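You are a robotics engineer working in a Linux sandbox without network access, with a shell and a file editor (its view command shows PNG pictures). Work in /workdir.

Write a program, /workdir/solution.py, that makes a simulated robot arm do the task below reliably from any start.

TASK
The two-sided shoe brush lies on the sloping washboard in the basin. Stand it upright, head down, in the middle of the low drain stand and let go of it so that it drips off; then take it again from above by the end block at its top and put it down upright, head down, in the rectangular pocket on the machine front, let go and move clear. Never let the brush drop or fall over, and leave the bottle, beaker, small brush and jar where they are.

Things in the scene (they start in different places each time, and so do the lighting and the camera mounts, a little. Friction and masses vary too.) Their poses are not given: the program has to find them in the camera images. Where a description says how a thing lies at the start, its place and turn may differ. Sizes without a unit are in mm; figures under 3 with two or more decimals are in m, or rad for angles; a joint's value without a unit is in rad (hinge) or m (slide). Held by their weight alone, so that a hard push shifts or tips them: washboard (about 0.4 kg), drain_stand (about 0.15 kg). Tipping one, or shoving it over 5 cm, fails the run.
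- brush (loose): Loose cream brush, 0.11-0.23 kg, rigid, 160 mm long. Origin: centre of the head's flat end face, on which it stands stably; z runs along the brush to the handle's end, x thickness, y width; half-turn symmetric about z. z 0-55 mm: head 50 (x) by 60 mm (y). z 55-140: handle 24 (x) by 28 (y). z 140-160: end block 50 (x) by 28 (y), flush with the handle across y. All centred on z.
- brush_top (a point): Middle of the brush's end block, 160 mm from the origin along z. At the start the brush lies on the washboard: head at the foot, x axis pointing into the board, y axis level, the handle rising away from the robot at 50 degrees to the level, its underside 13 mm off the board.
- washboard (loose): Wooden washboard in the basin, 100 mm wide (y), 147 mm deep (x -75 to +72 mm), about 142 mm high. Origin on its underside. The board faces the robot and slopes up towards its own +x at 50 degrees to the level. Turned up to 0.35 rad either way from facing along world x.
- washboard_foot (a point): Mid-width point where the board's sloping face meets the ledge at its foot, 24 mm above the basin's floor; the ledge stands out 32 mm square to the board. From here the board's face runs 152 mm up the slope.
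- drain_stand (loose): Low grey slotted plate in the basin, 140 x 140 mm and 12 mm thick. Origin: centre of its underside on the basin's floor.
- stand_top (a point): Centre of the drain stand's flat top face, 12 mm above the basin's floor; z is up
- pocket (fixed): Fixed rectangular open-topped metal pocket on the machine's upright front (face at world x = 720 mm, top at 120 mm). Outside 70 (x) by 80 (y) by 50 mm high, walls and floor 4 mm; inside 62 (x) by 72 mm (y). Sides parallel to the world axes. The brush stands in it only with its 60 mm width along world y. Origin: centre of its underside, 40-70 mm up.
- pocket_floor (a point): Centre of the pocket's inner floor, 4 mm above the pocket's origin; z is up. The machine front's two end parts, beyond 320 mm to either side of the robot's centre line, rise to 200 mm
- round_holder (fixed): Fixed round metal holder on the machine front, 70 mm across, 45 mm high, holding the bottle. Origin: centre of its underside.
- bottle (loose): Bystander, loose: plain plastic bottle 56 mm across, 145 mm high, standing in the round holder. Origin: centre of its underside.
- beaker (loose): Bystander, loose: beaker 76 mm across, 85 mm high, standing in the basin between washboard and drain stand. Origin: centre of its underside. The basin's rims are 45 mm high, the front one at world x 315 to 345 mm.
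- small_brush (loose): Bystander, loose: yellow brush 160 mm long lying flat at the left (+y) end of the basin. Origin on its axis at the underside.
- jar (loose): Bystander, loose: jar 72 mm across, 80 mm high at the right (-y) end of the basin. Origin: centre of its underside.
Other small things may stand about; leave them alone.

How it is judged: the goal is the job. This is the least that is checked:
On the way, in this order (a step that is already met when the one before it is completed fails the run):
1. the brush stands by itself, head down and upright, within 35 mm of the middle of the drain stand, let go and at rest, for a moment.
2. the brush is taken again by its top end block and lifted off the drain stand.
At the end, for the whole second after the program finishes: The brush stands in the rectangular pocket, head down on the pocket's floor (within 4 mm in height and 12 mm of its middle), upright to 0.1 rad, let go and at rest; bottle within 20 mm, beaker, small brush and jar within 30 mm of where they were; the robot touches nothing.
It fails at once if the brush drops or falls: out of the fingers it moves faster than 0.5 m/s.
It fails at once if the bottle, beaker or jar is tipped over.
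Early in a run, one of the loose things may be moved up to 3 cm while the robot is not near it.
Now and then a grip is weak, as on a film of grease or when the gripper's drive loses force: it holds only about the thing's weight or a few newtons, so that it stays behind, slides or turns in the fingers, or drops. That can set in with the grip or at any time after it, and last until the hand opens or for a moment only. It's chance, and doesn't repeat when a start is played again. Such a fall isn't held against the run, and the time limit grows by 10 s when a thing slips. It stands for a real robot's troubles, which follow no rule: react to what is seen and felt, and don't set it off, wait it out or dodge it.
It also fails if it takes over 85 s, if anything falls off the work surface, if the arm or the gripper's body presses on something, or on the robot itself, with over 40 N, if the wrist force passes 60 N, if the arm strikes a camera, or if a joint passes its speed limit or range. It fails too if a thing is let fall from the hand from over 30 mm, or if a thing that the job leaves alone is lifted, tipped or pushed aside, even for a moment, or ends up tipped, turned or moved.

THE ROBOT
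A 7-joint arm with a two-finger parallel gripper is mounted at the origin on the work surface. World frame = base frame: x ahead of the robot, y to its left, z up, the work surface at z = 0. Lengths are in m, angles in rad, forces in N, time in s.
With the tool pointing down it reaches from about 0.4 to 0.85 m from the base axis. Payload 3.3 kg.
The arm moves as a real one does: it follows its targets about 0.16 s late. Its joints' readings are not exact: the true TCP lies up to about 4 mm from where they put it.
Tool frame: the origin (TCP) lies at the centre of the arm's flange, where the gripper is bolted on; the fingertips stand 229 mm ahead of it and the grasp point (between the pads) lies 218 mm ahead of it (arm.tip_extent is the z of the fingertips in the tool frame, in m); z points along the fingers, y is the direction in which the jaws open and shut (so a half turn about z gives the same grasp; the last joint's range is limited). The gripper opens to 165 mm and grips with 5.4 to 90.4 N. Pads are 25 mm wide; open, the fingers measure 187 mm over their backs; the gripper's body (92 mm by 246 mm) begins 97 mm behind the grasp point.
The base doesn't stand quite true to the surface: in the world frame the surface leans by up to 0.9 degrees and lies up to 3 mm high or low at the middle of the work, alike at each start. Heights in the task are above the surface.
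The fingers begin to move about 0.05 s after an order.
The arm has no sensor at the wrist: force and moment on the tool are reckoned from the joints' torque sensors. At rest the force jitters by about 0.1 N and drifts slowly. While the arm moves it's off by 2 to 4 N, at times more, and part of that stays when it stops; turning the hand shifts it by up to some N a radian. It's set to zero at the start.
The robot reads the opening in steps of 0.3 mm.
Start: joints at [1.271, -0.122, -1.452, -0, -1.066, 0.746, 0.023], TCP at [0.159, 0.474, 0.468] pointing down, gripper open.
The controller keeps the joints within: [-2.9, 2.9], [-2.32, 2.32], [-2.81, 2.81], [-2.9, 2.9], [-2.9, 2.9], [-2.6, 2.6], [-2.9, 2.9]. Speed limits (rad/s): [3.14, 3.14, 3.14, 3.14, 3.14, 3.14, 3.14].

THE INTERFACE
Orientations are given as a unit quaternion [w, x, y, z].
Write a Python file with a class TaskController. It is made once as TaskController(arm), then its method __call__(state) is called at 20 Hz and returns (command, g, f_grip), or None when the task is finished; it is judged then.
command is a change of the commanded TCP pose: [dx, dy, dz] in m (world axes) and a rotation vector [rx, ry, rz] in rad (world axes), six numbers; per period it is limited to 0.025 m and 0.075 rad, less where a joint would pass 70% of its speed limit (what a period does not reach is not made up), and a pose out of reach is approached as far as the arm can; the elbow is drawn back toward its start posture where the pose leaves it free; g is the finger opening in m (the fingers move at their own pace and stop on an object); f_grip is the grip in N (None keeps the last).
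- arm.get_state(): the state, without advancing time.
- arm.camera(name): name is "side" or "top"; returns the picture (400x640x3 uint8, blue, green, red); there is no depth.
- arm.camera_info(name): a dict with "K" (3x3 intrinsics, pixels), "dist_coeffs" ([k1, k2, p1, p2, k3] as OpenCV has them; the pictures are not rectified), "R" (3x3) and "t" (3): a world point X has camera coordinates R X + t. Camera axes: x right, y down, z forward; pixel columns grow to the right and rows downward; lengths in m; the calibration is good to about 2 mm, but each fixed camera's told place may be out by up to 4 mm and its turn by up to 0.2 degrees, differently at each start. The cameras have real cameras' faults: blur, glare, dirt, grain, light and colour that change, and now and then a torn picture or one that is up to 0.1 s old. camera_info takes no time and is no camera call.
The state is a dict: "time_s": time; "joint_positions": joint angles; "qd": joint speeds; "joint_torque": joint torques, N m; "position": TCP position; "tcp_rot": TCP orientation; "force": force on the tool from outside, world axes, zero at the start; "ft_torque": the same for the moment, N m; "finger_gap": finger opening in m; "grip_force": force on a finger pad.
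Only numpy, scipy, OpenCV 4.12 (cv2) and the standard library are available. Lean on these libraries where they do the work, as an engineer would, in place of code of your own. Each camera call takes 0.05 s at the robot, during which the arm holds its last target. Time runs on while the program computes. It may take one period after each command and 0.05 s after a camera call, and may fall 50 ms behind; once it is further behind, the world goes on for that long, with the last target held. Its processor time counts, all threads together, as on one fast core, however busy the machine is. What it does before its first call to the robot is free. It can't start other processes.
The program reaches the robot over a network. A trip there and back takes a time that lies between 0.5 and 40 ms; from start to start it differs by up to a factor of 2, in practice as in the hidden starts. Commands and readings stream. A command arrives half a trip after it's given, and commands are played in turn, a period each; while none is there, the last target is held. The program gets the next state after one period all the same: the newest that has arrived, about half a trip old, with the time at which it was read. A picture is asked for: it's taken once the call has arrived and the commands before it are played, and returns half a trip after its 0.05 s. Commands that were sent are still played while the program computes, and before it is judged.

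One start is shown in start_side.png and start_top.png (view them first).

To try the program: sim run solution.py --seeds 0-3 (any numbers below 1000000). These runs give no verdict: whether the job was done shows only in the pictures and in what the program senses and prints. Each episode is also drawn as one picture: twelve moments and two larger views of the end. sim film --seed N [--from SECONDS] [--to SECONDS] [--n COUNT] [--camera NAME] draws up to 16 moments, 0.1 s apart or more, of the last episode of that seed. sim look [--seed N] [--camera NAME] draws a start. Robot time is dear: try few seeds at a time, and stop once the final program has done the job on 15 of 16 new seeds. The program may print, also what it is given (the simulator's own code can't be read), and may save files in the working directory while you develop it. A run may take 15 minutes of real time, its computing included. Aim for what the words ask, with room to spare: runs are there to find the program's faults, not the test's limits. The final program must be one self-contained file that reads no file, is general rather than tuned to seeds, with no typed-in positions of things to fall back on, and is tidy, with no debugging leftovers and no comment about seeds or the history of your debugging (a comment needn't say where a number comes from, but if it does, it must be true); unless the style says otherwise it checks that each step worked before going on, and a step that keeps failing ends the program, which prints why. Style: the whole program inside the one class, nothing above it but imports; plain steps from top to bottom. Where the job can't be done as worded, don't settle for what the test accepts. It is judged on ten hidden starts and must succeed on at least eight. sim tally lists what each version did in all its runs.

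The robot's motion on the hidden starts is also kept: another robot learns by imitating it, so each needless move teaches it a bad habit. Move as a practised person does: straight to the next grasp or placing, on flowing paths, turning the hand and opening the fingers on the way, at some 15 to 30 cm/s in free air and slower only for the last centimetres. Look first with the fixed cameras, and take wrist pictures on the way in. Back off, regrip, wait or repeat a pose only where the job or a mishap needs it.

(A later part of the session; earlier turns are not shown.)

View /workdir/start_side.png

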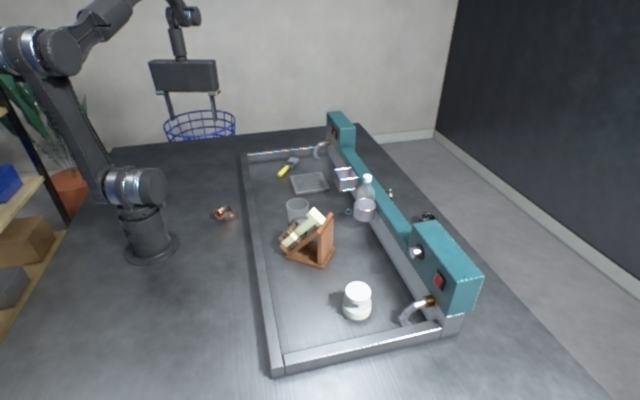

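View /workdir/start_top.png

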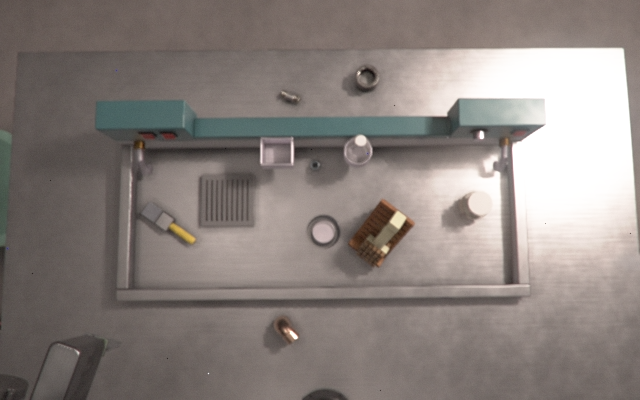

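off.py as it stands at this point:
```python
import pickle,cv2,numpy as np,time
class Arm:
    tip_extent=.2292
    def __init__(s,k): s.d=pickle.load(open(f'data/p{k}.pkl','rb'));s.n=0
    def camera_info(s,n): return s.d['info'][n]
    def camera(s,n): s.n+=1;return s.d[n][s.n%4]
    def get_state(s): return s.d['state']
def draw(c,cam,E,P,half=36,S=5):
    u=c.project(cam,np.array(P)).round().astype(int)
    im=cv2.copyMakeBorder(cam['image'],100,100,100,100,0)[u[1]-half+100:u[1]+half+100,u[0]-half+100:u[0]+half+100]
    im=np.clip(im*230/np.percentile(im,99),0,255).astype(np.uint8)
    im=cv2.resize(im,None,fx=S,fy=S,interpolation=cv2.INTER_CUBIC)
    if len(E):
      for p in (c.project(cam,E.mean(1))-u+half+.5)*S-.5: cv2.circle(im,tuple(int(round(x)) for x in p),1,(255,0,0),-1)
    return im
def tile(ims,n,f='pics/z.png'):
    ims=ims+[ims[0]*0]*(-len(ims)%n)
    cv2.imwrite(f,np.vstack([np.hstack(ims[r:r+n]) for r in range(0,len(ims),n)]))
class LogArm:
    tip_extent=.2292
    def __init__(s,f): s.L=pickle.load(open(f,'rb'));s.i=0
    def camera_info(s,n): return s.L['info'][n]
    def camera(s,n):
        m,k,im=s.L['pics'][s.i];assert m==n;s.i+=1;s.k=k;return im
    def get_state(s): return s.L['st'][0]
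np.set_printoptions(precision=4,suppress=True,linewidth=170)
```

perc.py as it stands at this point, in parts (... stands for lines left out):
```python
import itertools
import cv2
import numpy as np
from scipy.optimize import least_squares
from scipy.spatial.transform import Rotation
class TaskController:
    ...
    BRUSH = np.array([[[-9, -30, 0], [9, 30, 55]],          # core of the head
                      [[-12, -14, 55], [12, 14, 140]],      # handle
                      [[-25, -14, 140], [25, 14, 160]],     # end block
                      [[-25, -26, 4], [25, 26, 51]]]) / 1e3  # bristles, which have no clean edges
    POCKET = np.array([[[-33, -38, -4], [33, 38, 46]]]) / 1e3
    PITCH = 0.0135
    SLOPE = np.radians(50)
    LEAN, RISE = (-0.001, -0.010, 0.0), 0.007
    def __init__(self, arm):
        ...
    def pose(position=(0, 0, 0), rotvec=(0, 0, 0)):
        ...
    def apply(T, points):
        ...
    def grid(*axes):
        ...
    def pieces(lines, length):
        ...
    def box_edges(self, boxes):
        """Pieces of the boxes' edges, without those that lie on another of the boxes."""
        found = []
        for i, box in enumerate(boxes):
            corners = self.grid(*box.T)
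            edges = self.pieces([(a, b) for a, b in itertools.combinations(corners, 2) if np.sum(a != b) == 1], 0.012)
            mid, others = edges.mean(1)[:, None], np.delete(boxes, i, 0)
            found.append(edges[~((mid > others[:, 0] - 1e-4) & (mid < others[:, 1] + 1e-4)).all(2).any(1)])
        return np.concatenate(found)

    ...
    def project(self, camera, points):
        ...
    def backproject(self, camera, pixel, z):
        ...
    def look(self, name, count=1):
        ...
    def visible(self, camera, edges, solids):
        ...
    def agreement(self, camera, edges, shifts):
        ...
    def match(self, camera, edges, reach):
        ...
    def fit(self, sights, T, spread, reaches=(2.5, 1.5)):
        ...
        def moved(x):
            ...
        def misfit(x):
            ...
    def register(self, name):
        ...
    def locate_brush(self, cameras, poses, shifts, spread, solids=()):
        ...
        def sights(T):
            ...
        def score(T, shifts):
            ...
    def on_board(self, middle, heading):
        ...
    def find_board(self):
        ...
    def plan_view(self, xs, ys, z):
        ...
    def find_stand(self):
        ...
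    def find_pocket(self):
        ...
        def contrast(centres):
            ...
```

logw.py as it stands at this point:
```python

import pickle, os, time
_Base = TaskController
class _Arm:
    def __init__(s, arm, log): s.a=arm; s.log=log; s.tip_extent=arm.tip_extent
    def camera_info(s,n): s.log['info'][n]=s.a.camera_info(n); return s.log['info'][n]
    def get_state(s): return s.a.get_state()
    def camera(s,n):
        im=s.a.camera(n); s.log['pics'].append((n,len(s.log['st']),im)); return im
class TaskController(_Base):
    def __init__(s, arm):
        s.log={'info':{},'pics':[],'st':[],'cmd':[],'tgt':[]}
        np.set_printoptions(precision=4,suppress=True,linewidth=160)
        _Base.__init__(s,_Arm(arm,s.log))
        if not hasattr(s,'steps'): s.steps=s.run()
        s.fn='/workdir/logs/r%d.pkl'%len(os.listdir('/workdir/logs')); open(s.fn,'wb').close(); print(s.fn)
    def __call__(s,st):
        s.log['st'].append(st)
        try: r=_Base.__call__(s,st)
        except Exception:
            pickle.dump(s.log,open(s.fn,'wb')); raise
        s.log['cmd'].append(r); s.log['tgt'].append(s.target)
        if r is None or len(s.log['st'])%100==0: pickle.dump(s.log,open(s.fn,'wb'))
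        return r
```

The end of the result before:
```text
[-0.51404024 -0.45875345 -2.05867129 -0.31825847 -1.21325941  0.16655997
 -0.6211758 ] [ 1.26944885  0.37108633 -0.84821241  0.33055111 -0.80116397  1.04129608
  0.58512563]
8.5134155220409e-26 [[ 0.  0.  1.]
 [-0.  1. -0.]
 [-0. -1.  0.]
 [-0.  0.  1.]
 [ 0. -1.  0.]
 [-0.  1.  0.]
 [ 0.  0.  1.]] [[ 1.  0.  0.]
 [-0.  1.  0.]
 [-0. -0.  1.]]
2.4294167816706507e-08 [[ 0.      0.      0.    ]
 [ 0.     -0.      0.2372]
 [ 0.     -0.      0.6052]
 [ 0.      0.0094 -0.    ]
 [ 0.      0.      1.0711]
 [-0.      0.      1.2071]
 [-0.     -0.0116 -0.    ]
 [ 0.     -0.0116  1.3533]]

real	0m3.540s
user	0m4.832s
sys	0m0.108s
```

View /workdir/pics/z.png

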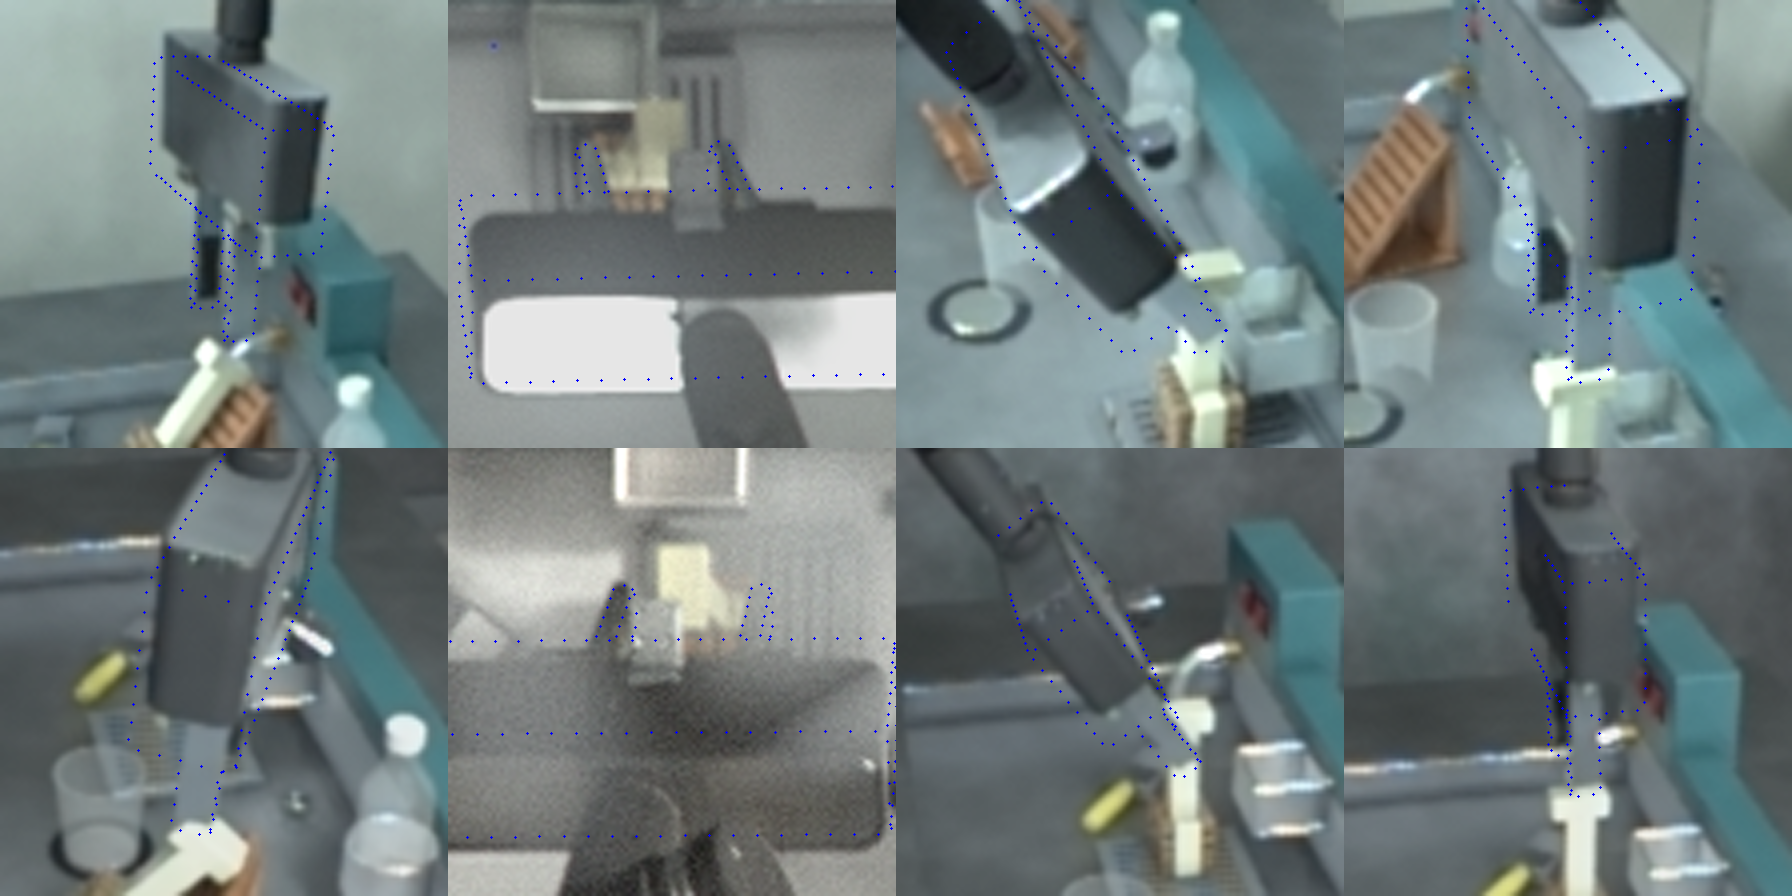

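```bash
cd /workdir; cat > solution.py <<'E'
import itertools

import cv2
import numpy as np
from scipy.optimize import least_squares
from scipy.spatial.transform import Rotation


class TaskController:
    """Stands the brush on the drain stand, lets go, takes it again from above and puts it in the pocket.

    Poses are 4x4 matrices in the world's axes, with heights above the basin's floor. The hand's frame is the
    tool frame moved to the grasp point. The steps are generators that yield one command a period; a step that
    did not work raises RuntimeError.
    """

    # Shapes: boxes (low corner, high corner) in the thing's own frame.
    BRUSH = np.array([[[-9, -30, 0], [9, 30, 55]],            # core of the head
                      [[-12, -14, 55], [12, 14, 140]],        # handle
                      [[-25, -14, 140], [25, 14, 160]],       # end block
                      [[-25, -26, 4], [25, 26, 51]]]) / 1000  # bristles, which show no clean edges
    POCKET = np.array([[[-34, -39, -4], [34, 39, 46]]]) / 1000
    BOARD = np.array([[[0, -50, 0], [50, 50, 55]], [[50, -50, 0], [90, 50, 100]], [[90, -50, 0], [128, 50, 140]]]) / 1000
    FIXTURES = np.array([[[720, -530, 0], [790, 530, 120]],   # machine front and its end parts
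                         [[720, 320, 0], [790, 530, 200]], [[720, -530, 0], [790, -320, 200]],
                         [[315, -530, 0], [345, 530, 45]],    # front rim
                         [[645, -240, 40], [720, 240, 215]]]) / 1000  # where the pocket and the bottle may be

    PERIOD = 0.05
    FLOOR = 0.007       # world height at which the cameras see the basin's floor
    GRASP_POINT = 0.218
    STAND_TOP = 0.012
    POCKET_DEPTH = 0.046
    CARRY_HEIGHT = 0.165  # of the brush's head: clears washboard, beaker, jar and the pocket's rim
    GRIP = 70.0
    OPEN = 0.066
    SEEN = 0.3          # least agreement between the brush's edges and the pictures that counts as a sighting

    def __init__(self, arm):
        self.arm = arm
        self.brush_edges = self.box_edges(self.BRUSH[:3])
        self.offset = np.array([0, 0, -self.FLOOR])  # from the arm's readings to places as the cameras see them
        self.opening = self.OPEN
        self.top, self.side = self.camera("top"), self.camera("side")
        self.steps = self.run()

    def __call__(self, state):
        self.state = state
        return next(self.steps, None)

    # ------------------------------------------------------------------ the job

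    def run(self):
        self.target = self.hand()
        try:
            self.survey()
            for attempt in range(5):
                try:
                    if attempt:
                        yield from self.recover()
                    if self.stands_at(self.pocket, 0.012):
                        break
                    if not self.stands_at(self.stand, 0.02):
                        yield from self.pick_up()
                        yield from self.put_on_stand()
                    yield from self.take_from_above()
                    yield from self.put_in_pocket()
                    break
                except RuntimeError as mishap:
                    print(f"{self.state['time_s']:.1f} s: {mishap}")
            else:
                raise LookupError("too many mishaps")
            print("Done: the brush stands in the pocket.")
        except LookupError as reason:
            print(f"Giving up: {reason}.")

    def survey(self):
        """Find the brush, the drain stand and the pocket while the arm is still out of the way."""
        for _ in range(3):
            for camera in (self.top, self.side):
                self.look(camera, 3)
                self.register(camera)
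            self.stand, self.pocket, self.brush = self.find_stand(), self.find_pocket(), self.find_brush_on_board()
            missing = [name for name in ("stand", "pocket", "brush") if getattr(self, name) is None]
            if not missing:
                self.board = self.pose([*self.brush[:2, 3], 0], [0, 0, np.arctan2(self.brush[1, 2], self.brush[0, 2])])
                self.cream_at_start = self.cream()
                return
        raise LookupError("cannot see the " + " and the ".join(missing))

    def pick_up(self):
        """Reach for the brush, see on the way in whether it has been moved, and grip it."""
        grasp, width = self.choose_grasp()
        self.opening = self.OPEN if width > 0.025 else 0.075
        hover = self.backed_off(self.brush @ grasp, 0.065)
        above = self.backed_off(hover, 0.04)
        above[2, 3] = max(above[2, 3], min(self.target[2, 3], 0.22))
        yield from self.move((above, 0.28), (hover, 0.2))
        self.look(self.side)
        shifts = self.grid(*[np.arange(-0.036, 0.037, 0.003)] * 2, [0])
        turned = [self.turned(self.brush, [0, 0, turn]) for turn in (0, -0.08, 0.08, -0.16, 0.16)]
        seen, quality = self.locate_brush([self.side], turned, shifts, [0.001] * 3 + [0.003] * 3, self.hand_solids())
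        if quality < self.SEEN * 0.8:
            raise RuntimeError("the brush is not where it was")
        legs = []
        if np.linalg.norm((seen @ grasp - self.brush @ grasp)[:3, 3]) > 0.006:
            self.board = self.pose([*(seen - self.brush)[:2, 3], 0]) @ self.board
            self.brush = seen
            legs.append((self.backed_off(seen @ grasp, 0.05), 0.12))
        yield from self.grip(grasp, width, legs)

    def put_on_stand(self):
        """Carry the brush to the stand, turning it upright on the way, set it down and let it drip."""
        self.look(self.top)
        moved = self.find_stand()
        if moved is not None and np.linalg.norm(moved - self.stand) < 0.06:
            self.stand = moved
        goal = self.choose_place()
        end = goal @ np.linalg.inv(self.held)
        high = self.raised(end, self.CARRY_HEIGHT - self.STAND_TOP)
        lifted = self.raised(self.target, max(0.07, high[2, 3] - self.target[2, 3] - 0.08))
        swung = self.between(self.target, high, 0.15, 0.4)
        swung[2, 3] = max(high[2, 3], lifted[2, 3])
        yield from self.carry((lifted, 0.18), (swung, 0.25), (high, 0.27), (self.raised(end, 0.035), 0.22))
        yield from self.set_down(goal, 0.035)

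        placed = self.hand() @ self.held
        self.brush = self.upright(placed, self.STAND_TOP)
        yield from self.let_go()
        yield from self.move((self.backed_off(self.target, 0.055), 0.15), ramp=5)
        yield from self.wait(0.3)
        self.look(self.top)
        self.look(self.side)
        near = np.arange(-0.009, 0.01, 0.003)
        seen, quality = self.locate_brush([self.top, self.side], [self.brush], self.grid(near, near, [-0.003, 0, 0.003]),
                                          [0.004] * 3 + [0.002] * 3, self.hand_solids())
        if quality < self.SEEN:
            raise RuntimeError("the brush is not standing on the stand")
        # The jaws had centred the brush, so what is seen across them is the arm's error against the cameras.
        across = self.target[:3, 1]
        error = across * np.clip(across @ (seen - placed)[:3, 3], -0.004, 0.004)
        self.offset += error
        self.target = self.pose(error) @ self.target
        self.brush = self.upright(seen, self.STAND_TOP)

    def take_from_above(self):
        """Swing the open hand over the standing brush and grip its end block."""
        self.opening = self.OPEN
        grasp = self.grasp_from_above()
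        above = self.backed_off(self.brush @ grasp, 0.035)
        legs = [(above, 0.18)]
        if np.linalg.norm((above - self.target)[:2, 3]) > 0.08:
            legs.insert(0, (self.raised(above, 0.04), 0.28))
        yield from self.grip(grasp, 0.028, legs)

    def put_in_pocket(self):
        """Carry the brush to the pocket, lower it to the floor, let go and move clear."""
        goal = min((self.pose(self.pocket, [0, 0, yaw]) for yaw in (0, np.pi)),
                   key=lambda T: abs(self.angles(T @ np.linalg.inv(self.held))[0]))
        end = goal @ np.linalg.inv(self.held)
        hover = self.POCKET_DEPTH + 0.022
        high = self.raised(end, self.CARRY_HEIGHT - self.pocket[2])
        lifted = self.raised(self.target, self.CARRY_HEIGHT - self.STAND_TOP)
        legs = [(lifted, 0.22), (high, 0.25), (self.raised(end, hover), 0.15)]
        if abs(high[1, 3] - lifted[1, 3]) > 0.07:  # keep in front of the bottle until the pocket is near
            via = self.between(lifted, high, 1 - 0.04 / abs(high[1, 3] - lifted[1, 3]), 1)
            via[0, 3] = min(via[0, 3], 0.6)
            legs.insert(1, (via, 0.27))
        yield from self.carry(*legs)

        for aside in (0, 0.005, -0.005):
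            above_floor = yield from self.set_down(self.pose([0, aside, 0]) @ goal, hover)
            if above_floor < 0.025:
                break
            print("The brush met the pocket's rim.")
            yield from self.carry((self.raised(self.target, 0.02), 0.1))
        else:
            raise LookupError("the brush does not go into the pocket")

        self.brush = self.upright(self.hand() @ self.held, self.pocket[2])
        yield from self.let_go()
        yield from self.move((self.raised(self.target, 0.08), 0.2))
        self.look(self.side)
        if not self.still_there():
            raise RuntimeError("the brush is not standing in the pocket")

    def recover(self):
        """Open the hand and find the brush again: where it last rested, or else anywhere in the basin."""
        yield from self.let_go()
        yield from self.wait(0.3)
        self.look(self.side)
        if self.still_there():
            return
        aside = self.pose([0.27, np.copysign(0.38, self.target[1, 3]), 0.27], [0, np.pi, 0])
        clear = self.backed_off(self.target, max(0.26 - self.target[2, 3], 0))
        yield from self.move((clear, 0.2), (aside, 0.28))
        for _ in range(2):
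            self.look(self.top, 3)
            self.look(self.side, 3)
            found = self.find_brush_anywhere()
            if found is not None:
                stand = self.find_stand()
                self.brush, self.stand = found, self.stand if stand is None else stand
                return
        raise LookupError("the brush is nowhere to be seen")

    # ------------------------------------------------------------------ parts of the steps

    def grip(self, grasp, width, legs):
        """Come down along the legs to the grasp (the hand's pose in the brush's frame) and close on the brush."""
        before = self.state["force"]
        if (yield from self.move(*legs, (self.brush @ grasp, 0.13), ramp=7,
                                 stop=lambda: self.state["force"][2] - before[2] > 14)):
            yield from self.move((self.backed_off(self.hand(), 0.04), 0.15), ramp=3)
            raise RuntimeError("the fingers met something on the way to the brush")
        yield from self.wait(0.1)
        self.opening = 0.0
        for _ in range(16):
            yield from self.wait(self.PERIOD)
            if self.state["grip_force"] > 0.7 * self.GRIP:
                break
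        if abs(self.state["finger_gap"] - width) > 0.005:
            raise RuntimeError("the fingers missed the brush")
        if self.state["grip_force"] < 0.3 * self.GRIP:
            raise RuntimeError("the grip is weak")
        self.held, self.width = np.linalg.inv(grasp), width

    def lost(self):
        return self.state["finger_gap"] < self.width - 0.008

    def carry(self, *legs):
        yield from self.move(*legs, stop=self.lost)
        if self.lost():
            raise RuntimeError("the brush slipped out of the fingers")

    def set_down(self, goal, hover):
        """See how the brush sits in the fingers, then lower it to goal until it is felt to touch.

        Returns how far above the goal it stopped."""
        for _ in range(3):
            yield from self.wait(0.3)
            turned = self.see_held()
            end = goal @ np.linalg.inv(self.held)
            if not turned:
                break
            print("The brush has turned in the fingers.")
            yield from self.carry((self.raised(end, hover), 0.1))
        free = self.state["force"][2]
        yield from self.move((self.raised(end, hover - 0.008), 0.08), (self.raised(end, 0.008), 0.08),
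                             (self.raised(end, -0.016), 0.025), ramp=3,
                             stop=lambda: self.lost() or self.state["force"][2] - free > 6)
        if self.lost():
            raise RuntimeError("the brush slipped out of the fingers")
        height = self.hand()[2, 3]
        self.unload(height)
        yield from self.move((self.raised(self.target, height - 0.003 - self.target[2, 3]), 0.2), ramp=1)
        yield from self.wait(0.15)
        return height - end[2, 3]

    def let_go(self):
        self.opening = self.OPEN if self.state["finger_gap"] > 0.025 else 0.075
        for _ in range(16):
            yield from self.wait(self.PERIOD)
            if self.state["finger_gap"] > self.opening - 0.008:
                return
        raise LookupError("the fingers do not open")

    def see_held(self):
        """Update the brush's pose in the hand from the side picture. Tells whether it has turned."""
        self.look(self.side)
        hand, solids = self.hand(), self.hand_solids()
        slides = np.arange(-0.024, 0.025, 0.003)
        shifts = self.grid(slides, [0], slides) @ hand[:3, :3].T
        free = np.abs(self.held[1, :3]) < 0.5  # it can slide along the pads and turn about the line between them
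        seen, quality = self.locate_brush([self.side], [hand @ self.held], shifts,
                                          np.r_[np.where(free, 0.004, 1e-4), np.where(free, 1e-4, 0.005)], solids)
        poses = [hand @ self.pose(rotvec=[0, turn, 0]) @ self.held for turn in np.arange(-0.8, 0.81, 0.08)]
        other, better = self.locate_brush([self.side], poses, shifts,
                                          np.r_[np.where(free, 0.004, 1e-4), np.where(free, 1e-4, 0.05)], solids)
        turned = better > max(quality + 0.05, self.SEEN) and other[:3, 2] @ seen[:3, 2] < np.cos(0.04)
        if turned or quality > self.SEEN:
            self.held = np.linalg.inv(hand) @ (other if turned else seen)
        return turned

    def still_there(self):
        """Whether the side picture shows the brush at its last known pose, or very near it."""
        near = np.arange(-0.009, 0.01, 0.003)
        solids = [*self.hand_solids(), (self.pose(self.pocket), self.POCKET)]
        seen, quality = self.locate_brush([self.side], [self.brush], self.grid(near, near, [0]), [0.001] * 3 + [0.002] * 3, solids)
        if quality > self.SEEN:
            self.brush = seen
        return quality > self.SEEN

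    def stands_at(self, place, within):
        away = self.brush[:3, 3] - place
        return self.brush[2, 2] > np.cos(0.1) and np.hypot(*away[:2]) < within and abs(away[2]) < 0.01

    # ------------------------------------------------------------------ choice of grasps and places

    def grasp_from_above(self):
        grasps = [self.pose([0, 0, 0.151], [0, 0, yaw]) @ self.pose(rotvec=[0, np.pi, 0]) for yaw in (0, np.pi)]
        return min(grasps, key=lambda grasp: abs(self.twist(self.brush @ grasp)))

    def choose_grasp(self):
        """The hand's pose in the brush's frame, and the width between the pads.

        The jaws close on the pair of sides that is more nearly upright. The hand leans toward the handle's end,
        so that the turn to upright is shared between picking up and setting down."""
        if self.brush[2, 2] > np.cos(0.25):
            return self.grasp_from_above(), 0.028
        rise = np.arcsin(self.brush[2, 2])
        upper = np.argmax(np.abs(self.brush[2, :2]))
        width = 0.028 if upper == 0 else 0.024
        along = 0.098 if upper == 1 else 0.138 if rise > 0.5 else 0.115
        down = -np.sign(self.brush[2, upper]) * np.eye(3)[upper]
        usual = np.interp(rise, np.radians([0, 50]), np.radians([55, 28]))
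        options = []
        for extra, flip in itertools.product((0, 0.17, -0.17, 0.35), (0, np.pi)):
            grasp = (self.pose(rotvec=[0, 0, np.arctan2(down[1], down[0])]) @ self.pose([-0.002, 0, along], [0, np.pi - usual - extra, 0])
                     @ self.pose(rotvec=[0, 0, flip]))
            hand = self.brush @ grasp
            options.append((abs(extra) + flip / 10 + self.awkwardness(hand), len(options), grasp))
        return min(options)[2], width

    def choose_place(self):
        """The brush's pose on the stand: square to the pocket unless the arm needs another turn."""
        place = self.stand.copy()
        if abs(place[1]) < 0.27:  # keep the head clear of the pocket and the bottle's holder
            place[0] = min(place[0], 0.61)

        def cost(goal):
            hand = goal @ np.linalg.inv(self.held)
            return abs(self.angles(hand)[0]) + 5 * max(-hand[0, 2], 0) + self.awkwardness(hand)

        return min((self.pose(place, [0, 0, yaw]) for yaw in np.radians(np.arange(0, 360, 15))), key=cost)

    def awkwardness(self, hand):
        """A penalty for a hand pose that twists the last joint far, folds the arm up or runs into things."""
        wrist = self.apply(hand, [0, 0, -0.365])
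        points = self.apply(hand, self.grid([-0.025, 0.025], np.linspace(-0.123, 0.123, 9), [-0.1, -0.16, -0.22]))
        hits = 0
        for T, boxes in ((np.eye(4), self.FIXTURES), (self.board, self.BOARD)):
            p = self.apply(np.linalg.inv(T), points)[:, None]
            hits += ((p > boxes[:, 0]) & (p < boxes[:, 1])).all(2).sum()
        return hits + 20 * max(abs(self.twist(hand)) - 2.2, 0) + 50 * max(0.27 - np.hypot(*wrist[:2]), 0)

    # ------------------------------------------------------------------ motion

    def hand(self):
        tool = self.pose(self.state["position"] + self.offset,
                         Rotation.from_quat(self.state["tcp_rot"], scalar_first=True).as_rotvec())
        return tool @ self.pose([0, 0, self.GRASP_POINT])

    def hand_solids(self):
        """The gripper's body and fingers, for working out what they hide."""
        half = self.state["finger_gap"] / 2
        return [(self.hand(), np.array([[[-0.028, -0.123, -0.22], [0.028, 0.123, -0.1]],
                                        [[-0.067, -0.016, -0.16], [0, 0.016, -0.12]],
                                        [[-0.04, -0.04, -0.45], [0.04, 0.04, -0.22]],
                                        [[-0.013, half, -0.1], [0.013, half + 0.012, 0.012]],
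                                        [[-0.013, -half - 0.012, -0.1], [0.013, -half, 0.012]]]))]

    def command(self, target):
        old, new = (self.backed_off(T, self.GRASP_POINT) for T in (self.target, target))
        self.target = target
        turn = Rotation.from_matrix(new[:3, :3] @ old[:3, :3].T).as_rotvec()
        return np.r_[new[:3, 3] - old[:3, 3], turn], self.opening, self.GRIP

    def wait(self, seconds):
        for _ in range(round(seconds / self.PERIOD)):
            yield self.command(self.target)

    def move(self, *legs, ramp=9, stop=lambda: False):
        """Go through the legs (hand pose, speed), smoothed over ramp periods. Tells whether stop() cut it short."""
        points = np.array([self.coordinates(T) for T in (self.target, *(T for T, _ in legs))])
        steps = np.diff(points, axis=0)
        durations = np.maximum(np.linalg.norm(steps[:, :3], axis=1) / [speed for _, speed in legs],
                               np.linalg.norm(steps[:, 3:], axis=1) / 0.9)
        times = np.r_[0, np.cumsum(durations + 1e-6)] / self.PERIOD
        clock = np.arange(2 - ramp, np.ceil(times[-1]) + ramp)
        window = np.hanning(ramp + 2)[1:-1]
        path = [np.convolve(np.interp(clock, times, column), window / window.sum(), "valid") for column in points.T]
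        for row in np.transpose(path):
            if stop():
                return True
            yield self.command(self.hand_pose(row))
        return False

    # ------------------------------------------------------------------ geometry

    @staticmethod
    def pose(position=(0, 0, 0), rotvec=(0, 0, 0)):
        T = np.eye(4)
        T[:3, :3] = cv2.Rodrigues(np.array(rotvec, float))[0]
        T[:3, 3] = position
        return T

    @staticmethod
    def apply(T, points):
        return np.asarray(points) @ T[:3, :3].T + T[:3, 3]

    @staticmethod
    def grid(*axes):
        return np.stack(np.meshgrid(*axes, indexing="ij"), -1).reshape(-1, len(axes)).astype(float)

    def raised(self, T, height):
        return self.pose([0, 0, height]) @ T

    def backed_off(self, hand, distance):
        return hand @ self.pose([0, 0, -distance])

    def turned(self, T, rotvec):
        """T turned about its own origin, in the world's axes."""
        return self.pose(T[:3, 3], rotvec) @ self.pose(-T[:3, 3]) @ T

    def upright(self, T, height):
        return self.pose([*T[:2, 3], height], [0, 0, np.arctan2(-T[0, 1], T[1, 1])])

    def angles(self, hand):
        """Yaw, pitch and roll from pointing straight down with the jaws along y."""
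        return Rotation.from_matrix(hand[:3, :3] * [-1, 1, -1]).as_euler("ZYX")

    def twist(self, hand):
        """The hand's yaw against the direction of the arm: about what the last joint has to turn."""
        wrist = self.apply(hand, [0, 0, -0.365])
        return (self.angles(hand)[0] - np.arctan2(wrist[1], wrist[0]) + np.pi) % (2 * np.pi) - np.pi

    def coordinates(self, hand):
        """Position, yaw, pitch and roll, the yaw counted so that the last joint never has to pass its stop."""
        wrist = self.apply(hand, [0, 0, -0.365])
        return np.r_[hand[:3, 3], np.arctan2(wrist[1], wrist[0]) + self.twist(hand), self.angles(hand)[1:]]

    def hand_pose(self, coordinates):
        return self.pose(coordinates[:3], Rotation.from_euler("ZYX", coordinates[3:]).as_rotvec()) @ np.diag([-1, 1, -1, 1])

    def between(self, a, b, travel, turn):
        """The hand pose at these shares of the way and of the turn from a to b."""
        a, b = self.coordinates(a), self.coordinates(b)
        return self.hand_pose(a + (b - a) * np.repeat([travel, turn], 3))

    @staticmethod
    def pieces(lines, length):
        """Cut lines (start, end) into pieces of about this length."""
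        cut = [np.linspace(a, b, 1 + max(1, round(np.linalg.norm(np.subtract(b, a)) / length))) for a, b in lines]
        return np.concatenate([np.stack([p[:-1], p[1:]], 1) for p in cut])

    def box_edges(self, boxes):
        """Pieces of the boxes' edges, without those that lie on another of the boxes."""
        found = []
        for i, box in enumerate(boxes):
            pairs = itertools.combinations(self.grid(*box.T), 2)
            edges = self.pieces([(a, b) for a, b in pairs if np.sum(a != b) == 1], 0.012)
            mid, others = edges.mean(1)[:, None], np.delete(boxes, i, 0)
            found.append(edges[~((mid > others[:, 0] - 1e-4) & (mid < others[:, 1] + 1e-4)).all(2).any(1)])
        return np.concatenate(found)

    # ------------------------------------------------------------------ finding things

    def find_stand(self):
        """The middle of the drain stand's top, by its nine dark slots in a plan view; None if not seen."""
        xs, ys, pitch = np.arange(0.33, 0.74, 0.002), np.arange(-0.5, 0.5, 0.002), 0.0135
        taps = self.project(self.top, self.grid(xs, ys, [self.STAND_TOP])).reshape(len(xs), len(ys), 2)
        plan = np.log(cv2.remap(self.top["colour"], taps.astype(np.float32), None, cv2.INTER_LINEAR)[..., 0] + 10)
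        plan = np.tanh((plan - cv2.GaussianBlur(plan, (0, 0), 2)) / 0.04)
        x, y = self.grid(*[np.arange(-34, 35) * 0.002] * 2).T
        best, middle = 0.5, None
        for turn in (0, -0.08, 0.08, -0.16, 0.16):
            along, across = x * np.cos(turn) + y * np.sin(turn), y * np.cos(turn) - x * np.sin(turn)
            slots = -np.cos(2 * np.pi * across / pitch) * (abs(across) < 4.7 * pitch) * (abs(along) < 0.055)
            scores = cv2.matchTemplate(plan, slots.reshape(69, 69).astype(np.float32), cv2.TM_CCOEFF_NORMED)
            _, score, _, (j, i) = cv2.minMaxLoc(scores)
            if score > best:
                best, middle = score, np.array([xs[i + 34], ys[j + 34], self.STAND_TOP])
        return middle

    def find_pocket(self):
        """The middle of the pocket's floor; None if not seen.

        Its light rim in the top picture gives a line of sight, its edges in the side picture the height."""
        grey = cv2.GaussianBlur(np.log(self.top["colour"][..., 0] + 10), (0, 0), 0.6)
        rows, columns = (np.tanh(-cv2.Sobel(grey, -1, *order, scale=1 / 4) / 0.15) for order in ((0, 2), (2, 0)))
        run = np.linspace(-0.028, 0.028, 9)
        walls = [(rows, self.grid([x], run, [0])) for x in (0.033, -0.033)]
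        walls += [(columns, self.grid(run, [y], [0])) for y in (0.038, -0.038)]

        def lightness(middles):
            return np.array([cv2.remap(ridges, self.project(self.top, middles[:, None] + wall).astype(np.float32),
                                       None, cv2.INTER_CUBIC).mean(1) for ridges, wall in walls])

        middles = self.grid(np.arange(0.673, 0.691, 0.002), np.arange(-0.3, 0.3, 0.0015), [0.105])
        light = lightness(middles)
        fine = np.linspace(-0.002, 0.002, 11)
        middles = middles[(light.mean(0) + light.min(0)).argmax()] + self.grid(fine, fine, [0])
        light = lightness(middles).mean(0)
        if light.max() < 0.25:
            return None
        pixel = self.project(self.top, middles[light.argmax()])
        floors = np.array([self.backproject(self.top, pixel, z) for z in np.arange(0.088, 0.127, 0.001)])
        floors[:, 2] -= self.POCKET_DEPTH
        middle = floors.mean(0)
        edges = self.box_edges(self.POCKET) + middle
        edges = edges[self.visible(self.side, edges, [(self.pose(middle), self.POCKET)])]
        return floors[self.agreement(self.side, edges, floors - middle).mean(1).argmax()]

    def find_brush_on_board(self):
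        """The pose of the brush as it lies on the washboard, the largest brown patch in the basin; None if not seen."""
        brown = cv2.morphologyEx((self.tints()[0] > 0.15).astype(np.uint8), cv2.MORPH_CLOSE, np.ones((15, 15)))
        count, _, stats, centres = cv2.connectedComponentsWithStats(brown)
        if count < 2:
            return None
        x, y, _ = self.backproject(self.top, centres[1 + stats[1:, cv2.CC_STAT_AREA].argmax()], 0.08)

        def lying(handle, heading):
            return (self.pose(handle, [0, 0, heading]) @ self.pose(rotvec=[0, np.radians(40), 0])
                    @ self.pose([0, 0, -0.1]))

        near = np.arange(-0.044, 0.045, 0.004)
        seen, quality = self.locate_brush([self.top, self.side], [lying([x, y, 0.119], h) for h in np.arange(-0.8, 0.81, 0.1)],
                                          self.grid(near, near, [0]), [0.005] * 3 + [0.05, 0.005, 0.05])
        if quality < self.SEEN:
            return None
        return lying(self.apply(seen, [0, 0, 0.1]), np.arctan2(seen[1, 2], seen[0, 2]))

    def find_brush_anywhere(self):
        """The pose of the brush after a fall, tried where cream has newly appeared and where it last rested."""
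        fresh = cv2.GaussianBlur(np.maximum(self.cream() - cv2.dilate(self.cream_at_start, np.ones((5, 5))), 0), (0, 0), 6)
        pixels = [cv2.minMaxLoc(fresh)[3], self.project(self.top, self.apply(self.brush, [0, 0, 0.1]))]
        pixels.append(cv2.minMaxLoc(cv2.circle(fresh, pixels[0], 25, 0, -1))[3])
        attitudes = [self.pose(rotvec=Rotation.from_euler("ZYZ", angles, degrees=True).as_rotvec()) @ self.pose([0, 0, -0.1])
                     for angles in [*self.grid(np.arange(0, 360, 12), [40, 65, 90, 110], [0, 90]),
                                    *self.grid([0], [0], np.arange(0, 180, 20))]]
        near = np.arange(-0.028, 0.029, 0.004)
        best, found = self.SEEN, None
        for pixel in pixels:
            ray = np.array([self.backproject(self.top, pixel, z) for z in np.arange(0.02, 0.18, 0.008)])
            shifts = (ray[:, None] - ray[7] + self.grid(near, near, [0])).reshape(-1, 3)
            seen, _ = self.locate_brush([self.top, self.side], [self.pose(ray[7]) @ T for T in attitudes], shifts,
                                        [0.005] * 3 + [0.1] * 3)
            seen, quality = self.locate_brush([self.top, self.side], [seen], np.zeros((1, 3)), [0.005] * 3 + [0.1] * 3)
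            if quality > best:
                best, found = quality, seen
            if best > 0.45:
                break
        return found

    def locate_brush(self, cameras, poses, shifts, spread, solids=()):
        """The best of the poses and shifts, refined, and how well the brush's edges there agree with the pictures."""
        def sights(T):
            edges = self.apply(T, self.brush_edges)
            found = [(c, self.brush_edges[self.visible(c, edges, [(T, self.BRUSH), *solids])]) for c in cameras]
            return [(c, edges) for c, edges in found if len(edges)]

        def score(T, shifts):
            parts = [self.agreement(c, self.apply(T, edges), shifts) for c, edges in sights(T)]
            return sum((p.sum(1) for p in parts), np.zeros(len(shifts))) / (10 + sum(p.shape[1] for p in parts))

        scores = np.array([score(T, shifts) for T in poses])
        i, j = np.unravel_index(scores.argmax(), scores.shape)
        T, middle = self.pose(shifts[j]) @ poses[i], np.array([0, 0, 0.08])
        T = self.fit([(c, edges - middle) for c, edges in sights(T)], T @ self.pose(middle), spread) @ self.pose(-middle)
        return T, score(T, np.zeros((1, 3)))[0]

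    def tints(self):
        """Redness and yellowness of the top picture against the basin's grey; zero outside the basin."""
        blue, green, red = cv2.split(np.log(cv2.blur(self.top["image"], (3, 3)) + 4))
        corners = self.project(self.top, [[0.345, -0.48, 0], [0.74, -0.48, 0], [0.74, 0.48, 0], [0.345, 0.48, 0]])
        basin = cv2.fillConvexPoly(np.zeros(blue.shape, np.uint8), corners.astype(np.int32), 1) > 0
        return [(tint - np.median(tint[basin])) * basin for tint in (red - green, green - blue)]

    def cream(self):
        """How much each pixel of the top picture has the brush's colour."""
        redness, yellowness = self.tints()
        cream = (yellowness - 2 * np.maximum(np.abs(redness + 0.04) - 0.04, 0)) * (yellowness < 0.5)
        return cv2.morphologyEx(np.clip(cream, 0, 0.2), cv2.MORPH_OPEN, np.ones((5, 5)))

    # ------------------------------------------------------------------ cameras and edge fitting

    def camera(self, name):
        info = self.arm.camera_info(name)
        K, view = np.array(info["K"]), np.eye(4)
        view[:3, :3], view[:3, 3] = info["R"], info["t"]
        maps = cv2.initUndistortRectifyMap(K, np.array(info["dist_coeffs"]), None, K, (640, 400), cv2.CV_32FC1)
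        return {"name": name, "K": K, "view": view @ self.pose([0, 0, self.FLOOR]), "maps": maps}

    def project(self, camera, points):
        p = self.apply(camera["view"], points) @ camera["K"].T
        return p[..., :2] / p[..., 2:]

    def backproject(self, camera, pixel, z):
        eye = np.linalg.inv(camera["view"])
        ray = eye[:3, :3] @ np.linalg.solve(camera["K"], [*pixel, 1])
        return eye[:3, 3] + ray * (z - eye[2, 3]) / ray[2]

    def look(self, camera, count=1):
        """Take a picture, or the median of three, and work out which way its edges run."""
        shot, *more = (self.arm.camera(camera["name"]) for _ in range(count))
        if more:
            shot = np.clip(shot, np.minimum(*more), np.maximum(*more))
        image = cv2.remap(shot, *camera["maps"], cv2.INTER_CUBIC).astype(np.float32)
        colour = cv2.transform(image, np.array([[1 / 3, 1 / 3, 1 / 3], [0, -1, 1], [-1, 1, 0]]))
        smooth = cv2.GaussianBlur(colour, (0, 0), 0.7)
        gx, gy = (cv2.Sobel(smooth, -1, *order, scale=1 / 8) for order in ((1, 0), (0, 1)))
        xx, xy, yy = (cv2.GaussianBlur(cv2.transform(a * b, np.ones((1, 3))), (0, 0), 0.8)
                      for a, b in ((gx, gx), (gx, gy), (gy, gy)))
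        norm = xx + yy + (0.04 * cv2.blur(colour[..., 0], (9, 9)) + 1) ** 2
        camera.update(image=image, colour=colour, direction=cv2.merge([(yy - xx) / norm, -2 * xy / norm]))

    def register(self, camera):
        """Correct a camera's told pose on the edges of the machine front and the front rim, as measured in pictures."""
        long = [((0.7654, -0.29, 0.122), (0.7654, 0.29, 0.122))]
        long += [((x, -0.45, 0.043), (x, 0.45, 0.043)) for x in (0.3165, 0.3425)]
        long += [((0.784, s * 0.33, 0.202), (0.784, s * 0.52, 0.202)) for s in (1, -1)]
        if camera is self.top:
            short = [((0.725, y, 0.202), (0.78, y, 0.202)) for y in (0.525, -0.525)]
            short += [((0.7845, y, 0.13), (0.7845, y, 0.19)) for y in (0.32, -0.32)]
        else:
            short = [((0.725, y, z), (0.78, y, z)) for y, z in ((0.525, 0.2015), (-0.32, 0.2023), (-0.525, 0.0885))]
            short += [((x, y, 0.13), (x, y, 0.19)) for x, y in ((0.7185, 0.525), (0.7845, 0.32), (0.7845, -0.525))]
        edges = np.concatenate([self.pieces(long, 0.04), self.pieces(short, 0.014)])
        eye = np.linalg.inv(camera["view"])[:3, 3]
        seen = self.fit([(camera, edges - eye)], self.pose(eye), [0.003] * 6, (4, 2.5, 1.5))
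        camera["view"] = camera["view"] @ seen @ self.pose(-eye)

    def visible(self, camera, edges, solids):
        """Which edge pieces show in the picture, not hidden by any of the solids (pose, boxes)."""
        eye, mid = np.linalg.inv(camera["view"])[:3, 3], edges.mean(1)
        shows = np.linalg.norm(np.diff(self.project(camera, edges), axis=1)[:, 0], axis=1) > 1.5
        for T, boxes in solids:
            inverse = np.linalg.inv(T)
            start = self.apply(inverse, mid)[:, None, None]
            crossing = (boxes - start) / (self.apply(inverse, eye) - start + 1e-12)
            shows &= ~(np.maximum(crossing.min(2).max(2), 0) + 1e-3 < crossing.max(2).min(2)).any(1)
        return shows

    def agreement(self, camera, edges, shifts):
        """For each shift and each edge piece: how well it runs along an edge in the picture, from -1 to 1."""
        span = np.diff(self.project(camera, edges), axis=1)[:, 0]
        angle = 2 * np.arctan2(span[:, 1], span[:, 0]).astype(np.float32)
        P = camera["K"] @ camera["view"][:3]
        at, by = self.apply(P, edges.mean(1)).astype(np.float32), (shifts @ P[:, :3].T).astype(np.float32)
        u, v, w = (by[:, i, None] + at[:, i] for i in range(3))
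        seen = cv2.remap(camera["direction"], u / w, v / w, cv2.INTER_LINEAR)
        return seen[..., 0] * np.cos(angle) + seen[..., 1] * np.sin(angle)

    def match(self, camera, edges, reach):
        """The picture's edge within reach (pixels) of each piece: a point on it, its normal and a weight."""
        ends = self.project(camera, edges)
        mid, span = ends.mean(1), ends[:, 1] - ends[:, 0]
        normal = span[:, ::-1] * [1, -1] / np.linalg.norm(span, axis=1)[:, None]
        across = np.arange(-reach - 1, reach + 1.01, 0.25)
        taps = (mid[:, None, None] + np.linspace(-0.4, 0.4, 5)[:, None, None] * span[:, None, None]
                + across[:, None] * normal[:, None, None]).reshape(-1, len(across), 2).astype(np.float32)
        profile = cv2.remap(camera["colour"], taps, None, cv2.INTER_CUBIC).reshape(len(mid), 5, -1, 3).mean(1)
        step, across = np.linalg.norm(profile[:, 4:] - profile[:, :-4], axis=2), across[2:-2]
        peaks = np.zeros_like(step)
        peaks[:, 1:-1] = step[:, 1:-1] * (step[:, 1:-1] >= np.maximum(step[:, :-2], step[:, 2:]))
        best = (peaks * np.exp(-0.5 * (across / reach) ** 2)).argmax(1)
        height = peaks[np.arange(len(mid)), best]
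        mass = np.maximum(step - 0.8 * height[:, None], 0) * (abs(across - across[best, None]) < 0.8) + 1e-9
        contrast = height / (profile[..., 0].mean(1) + 20)
        return mid + normal * (mass @ across / mass.sum(1))[:, None], normal, contrast / (contrast + 0.04)

    def fit(self, sights, T, spread, reaches=(2.5, 1.5)):
        """Refine a thing's pose T so that its edges lie on those in the pictures.

        sights: (camera, edge pieces in the thing's frame). spread: how far T may be off along and about its axes."""
        def moved(x):
            return T @ self.pose(*(x * spread).reshape(2, 3))

        def misfit(x):
            now = moved(x)
            return np.concatenate([x] + [((self.project(camera, self.apply(now, mid)) - point) * normal).sum(1) * 2 * weight
                                         for camera, mid, point, normal, weight in matches])

        x = np.zeros(6)
        for reach in reaches:
            matches = [(camera, edges.mean(1), *self.match(camera, self.apply(moved(x), edges), reach))
                       for camera, edges in sights]
            x = least_squares(misfit, x, loss="soft_l1", ftol=1e-3, max_nfev=8).x
        return moved(x)
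E
sed -i '/self.unload(height)/d' solution.py
cat > logw.py <<'E'

import pickle, os, time, sys
_Base = TaskController
class _Arm:
    def __init__(s, arm, log): s.a=arm; s.log=log; s.tip_extent=arm.tip_extent
    def camera_info(s,n): s.log['info'][n]=s.a.camera_info(n); return s.log['info'][n]
    def get_state(s): return s.a.get_state()
    def camera(s,n):
        im=s.a.camera(n); s.log['pics'].append((n,len(s.log['st']),im)); return im
class TaskController(_Base):
    def __init__(s, arm):
        s.log={'info':{},'pics':[],'st':[],'cmd':[],'tgt':[]}
        np.set_printoptions(precision=1,suppress=True,linewidth=160)
        _Base.__init__(s,_Arm(arm,s.log))
        s.fn='/workdir/logs/r%d.pkl'%len(os.listdir('/workdir/logs')); open(s.fn,'wb').close(); print(s.fn); s.low=False
    def locate_brush(s,cams,poses,*a):
        T,q=_Base.locate_brush(s,cams,poses,*a);P=poses[len(poses)//2 if len(poses)>6 else 0]
        print('%.1f'%s.state['time_s'],sys._getframe(1).f_code.co_name,'q=%.2f'%q,T[:3,3]*1e3,'d',(T-P)[:3,3]*1e3,Rotation.from_matrix(T[:3,:3]@P[:3,:3].T).as_rotvec(degrees=True));return T,q
    def find_stand(s):
        r=_Base.find_stand(s);print('stand',None if r is None else r*1e3);return r
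    def find_pocket(s):
        r=_Base.find_pocket(s);print('pocket',None if r is None else r*1e3);return r
    def set_down(s,*a):
        r=yield from _Base.set_down(s,*a);print('touch %.1f'%(r*1e3),s.state['force'],'offset',s.offset*1e3);return r
    def __call__(s,st):
        s.log['st'].append(st)
        low=s.opening==0 and st['grip_force']<40 and 0.02<st['finger_gap']<0.029
        if low and s.low==2: print('%.1f LOW GRIP %.1f'%(st['time_s'],st['grip_force']))
        s.low=s.low+1 if low else 0
        try: r=_Base.__call__(s,st)
        except Exception:
            pickle.dump(s.log,open(s.fn,'wb')); raise
        s.log['cmd'].append(r); s.log['tgt'].append(s.target)
        if r is None: pickle.dump(s.log,open(s.fn,'wb'))
        return r
E
cat > t5.py <<'E'
from off import *
from solution import *
cv2.setNumThreads(1)
for k in range(16):
    a=Arm(k);c=TaskController(a);c.state=a.get_state();t=time.time();c.survey();t=time.time()-t
    g,w=c.choose_grasp();c.held=np.linalg.inv(g);P=c.choose_place()
    print(k,c.brush[:3,3],c.pocket,c.stand,np.degrees(c.angles(c.brush@g)).round(),np.degrees(c.angles(P@g)).round(),round(c.awkwardness(c.brush@g),2),round(c.awkwardness(P@g),2),round(t,2))
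E
python3 t5.py
```

```text
0 [ 0.5081 -0.2342  0.0429] [ 0.6719 -0.1483  0.064 ] [0.47  0.126 0.012] [-18.  12.   0.] [  0. -28.   0.] 0 0 0.24
1 [0.4372 0.1546 0.0433] [0.6805 0.1646 0.076 ] [ 0.464 -0.132  0.012] [ 5. 12.  0.] [  0. -28.   0.] 0 0 0.21
2 [0.5046 0.2425 0.0428] [ 0.6785 -0.1715  0.061 ] [ 0.602 -0.2    0.012] [ 9. 12.  0.] [  0. -28.   0.] 0 0 0.24
3 [ 0.4432 -0.1604  0.041 ] [0.6796 0.1629 0.053 ] [0.576 0.148 0.012] [-27.  12.  -0.] [  0. -28.   0.] 0 0 0.37
4 [ 0.4743 -0.2162  0.0416] [ 0.6795 -0.1757  0.057 ] [0.596 0.064 0.012] [-39.  12.  -0.] [  0. -28.   0.] 0 0 0.37
5 [0.4638 0.1206 0.0432] [0.6794 0.1865 0.073 ] [ 0.586 -0.102  0.012] [-4. 12.  0.] [  0. -28.   0.] 0 0 0.36
6 [ 0.5368 -0.2109  0.0398] [ 0.6795 -0.0892  0.074 ] [0.6   0.28  0.012] [-27.  12.   0.] [  0. -28.   0.] 0 0 0.35
7 [0.5262 0.3472 0.0418] [0.6802 0.134  0.064 ] [ 0.556 -0.1    0.012] [-20.  12.  -0.] [  0. -28.   0.] 0 0 0.37
8 [ 0.5158 -0.0204  0.0426] [0.6797 0.1736 0.065 ] [0.52  0.174 0.012] [ 7. 12.  0.] [  0. -28.   0.] 0 0 0.37
9 [0.4059 0.2789 0.0433] [ 0.6787 -0.1597  0.069 ] [ 0.62  -0.286  0.012] [29. 12.  0.] [  0. -28.   0.] 0 0 0.52
10 [ 0.4165 -0.1952  0.0427] [ 0.6787 -0.0933  0.071 ] [0.566 0.198 0.012] [-4. 12.  0.] [  0. -28.   0.] 0 0 0.5
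11 [ 0.4801 -0.2197  0.0427] [ 0.6799 -0.1806  0.074 ] [0.504 0.172 0.012] [-14.  12.  -0.] [  0. -28.   0.] 0 0 0.47
12 [0.4726 0.1442 0.0427] [0.6788 0.1233 0.06  ] [ 0.47  -0.194  0.012] [ 7. 12.  0.] [  0. -28.   0.] 0 0 0.37
13 [0.4794 0.1116 0.0444] [0.6796 0.1041 0.064 ] [ 0.552 -0.08   0.012] [ 1. 12. -0.] [  0. -28.   0.] 0 0 0.39
14 [0.481  0.2258 0.0414] [0.6792 0.122  0.062 ] [ 0.572 -0.284  0.012] [17. 12. -0.] [  0. -28.   0.] 0 0 0.39
15 [ 0.4667 -0.0134  0.0442] [ 0.6796 -0.129   0.074 ] [0.602 0.228 0.012] [-27.  12.   0.] [  0. -28.   0.] 0 0 0.48
```

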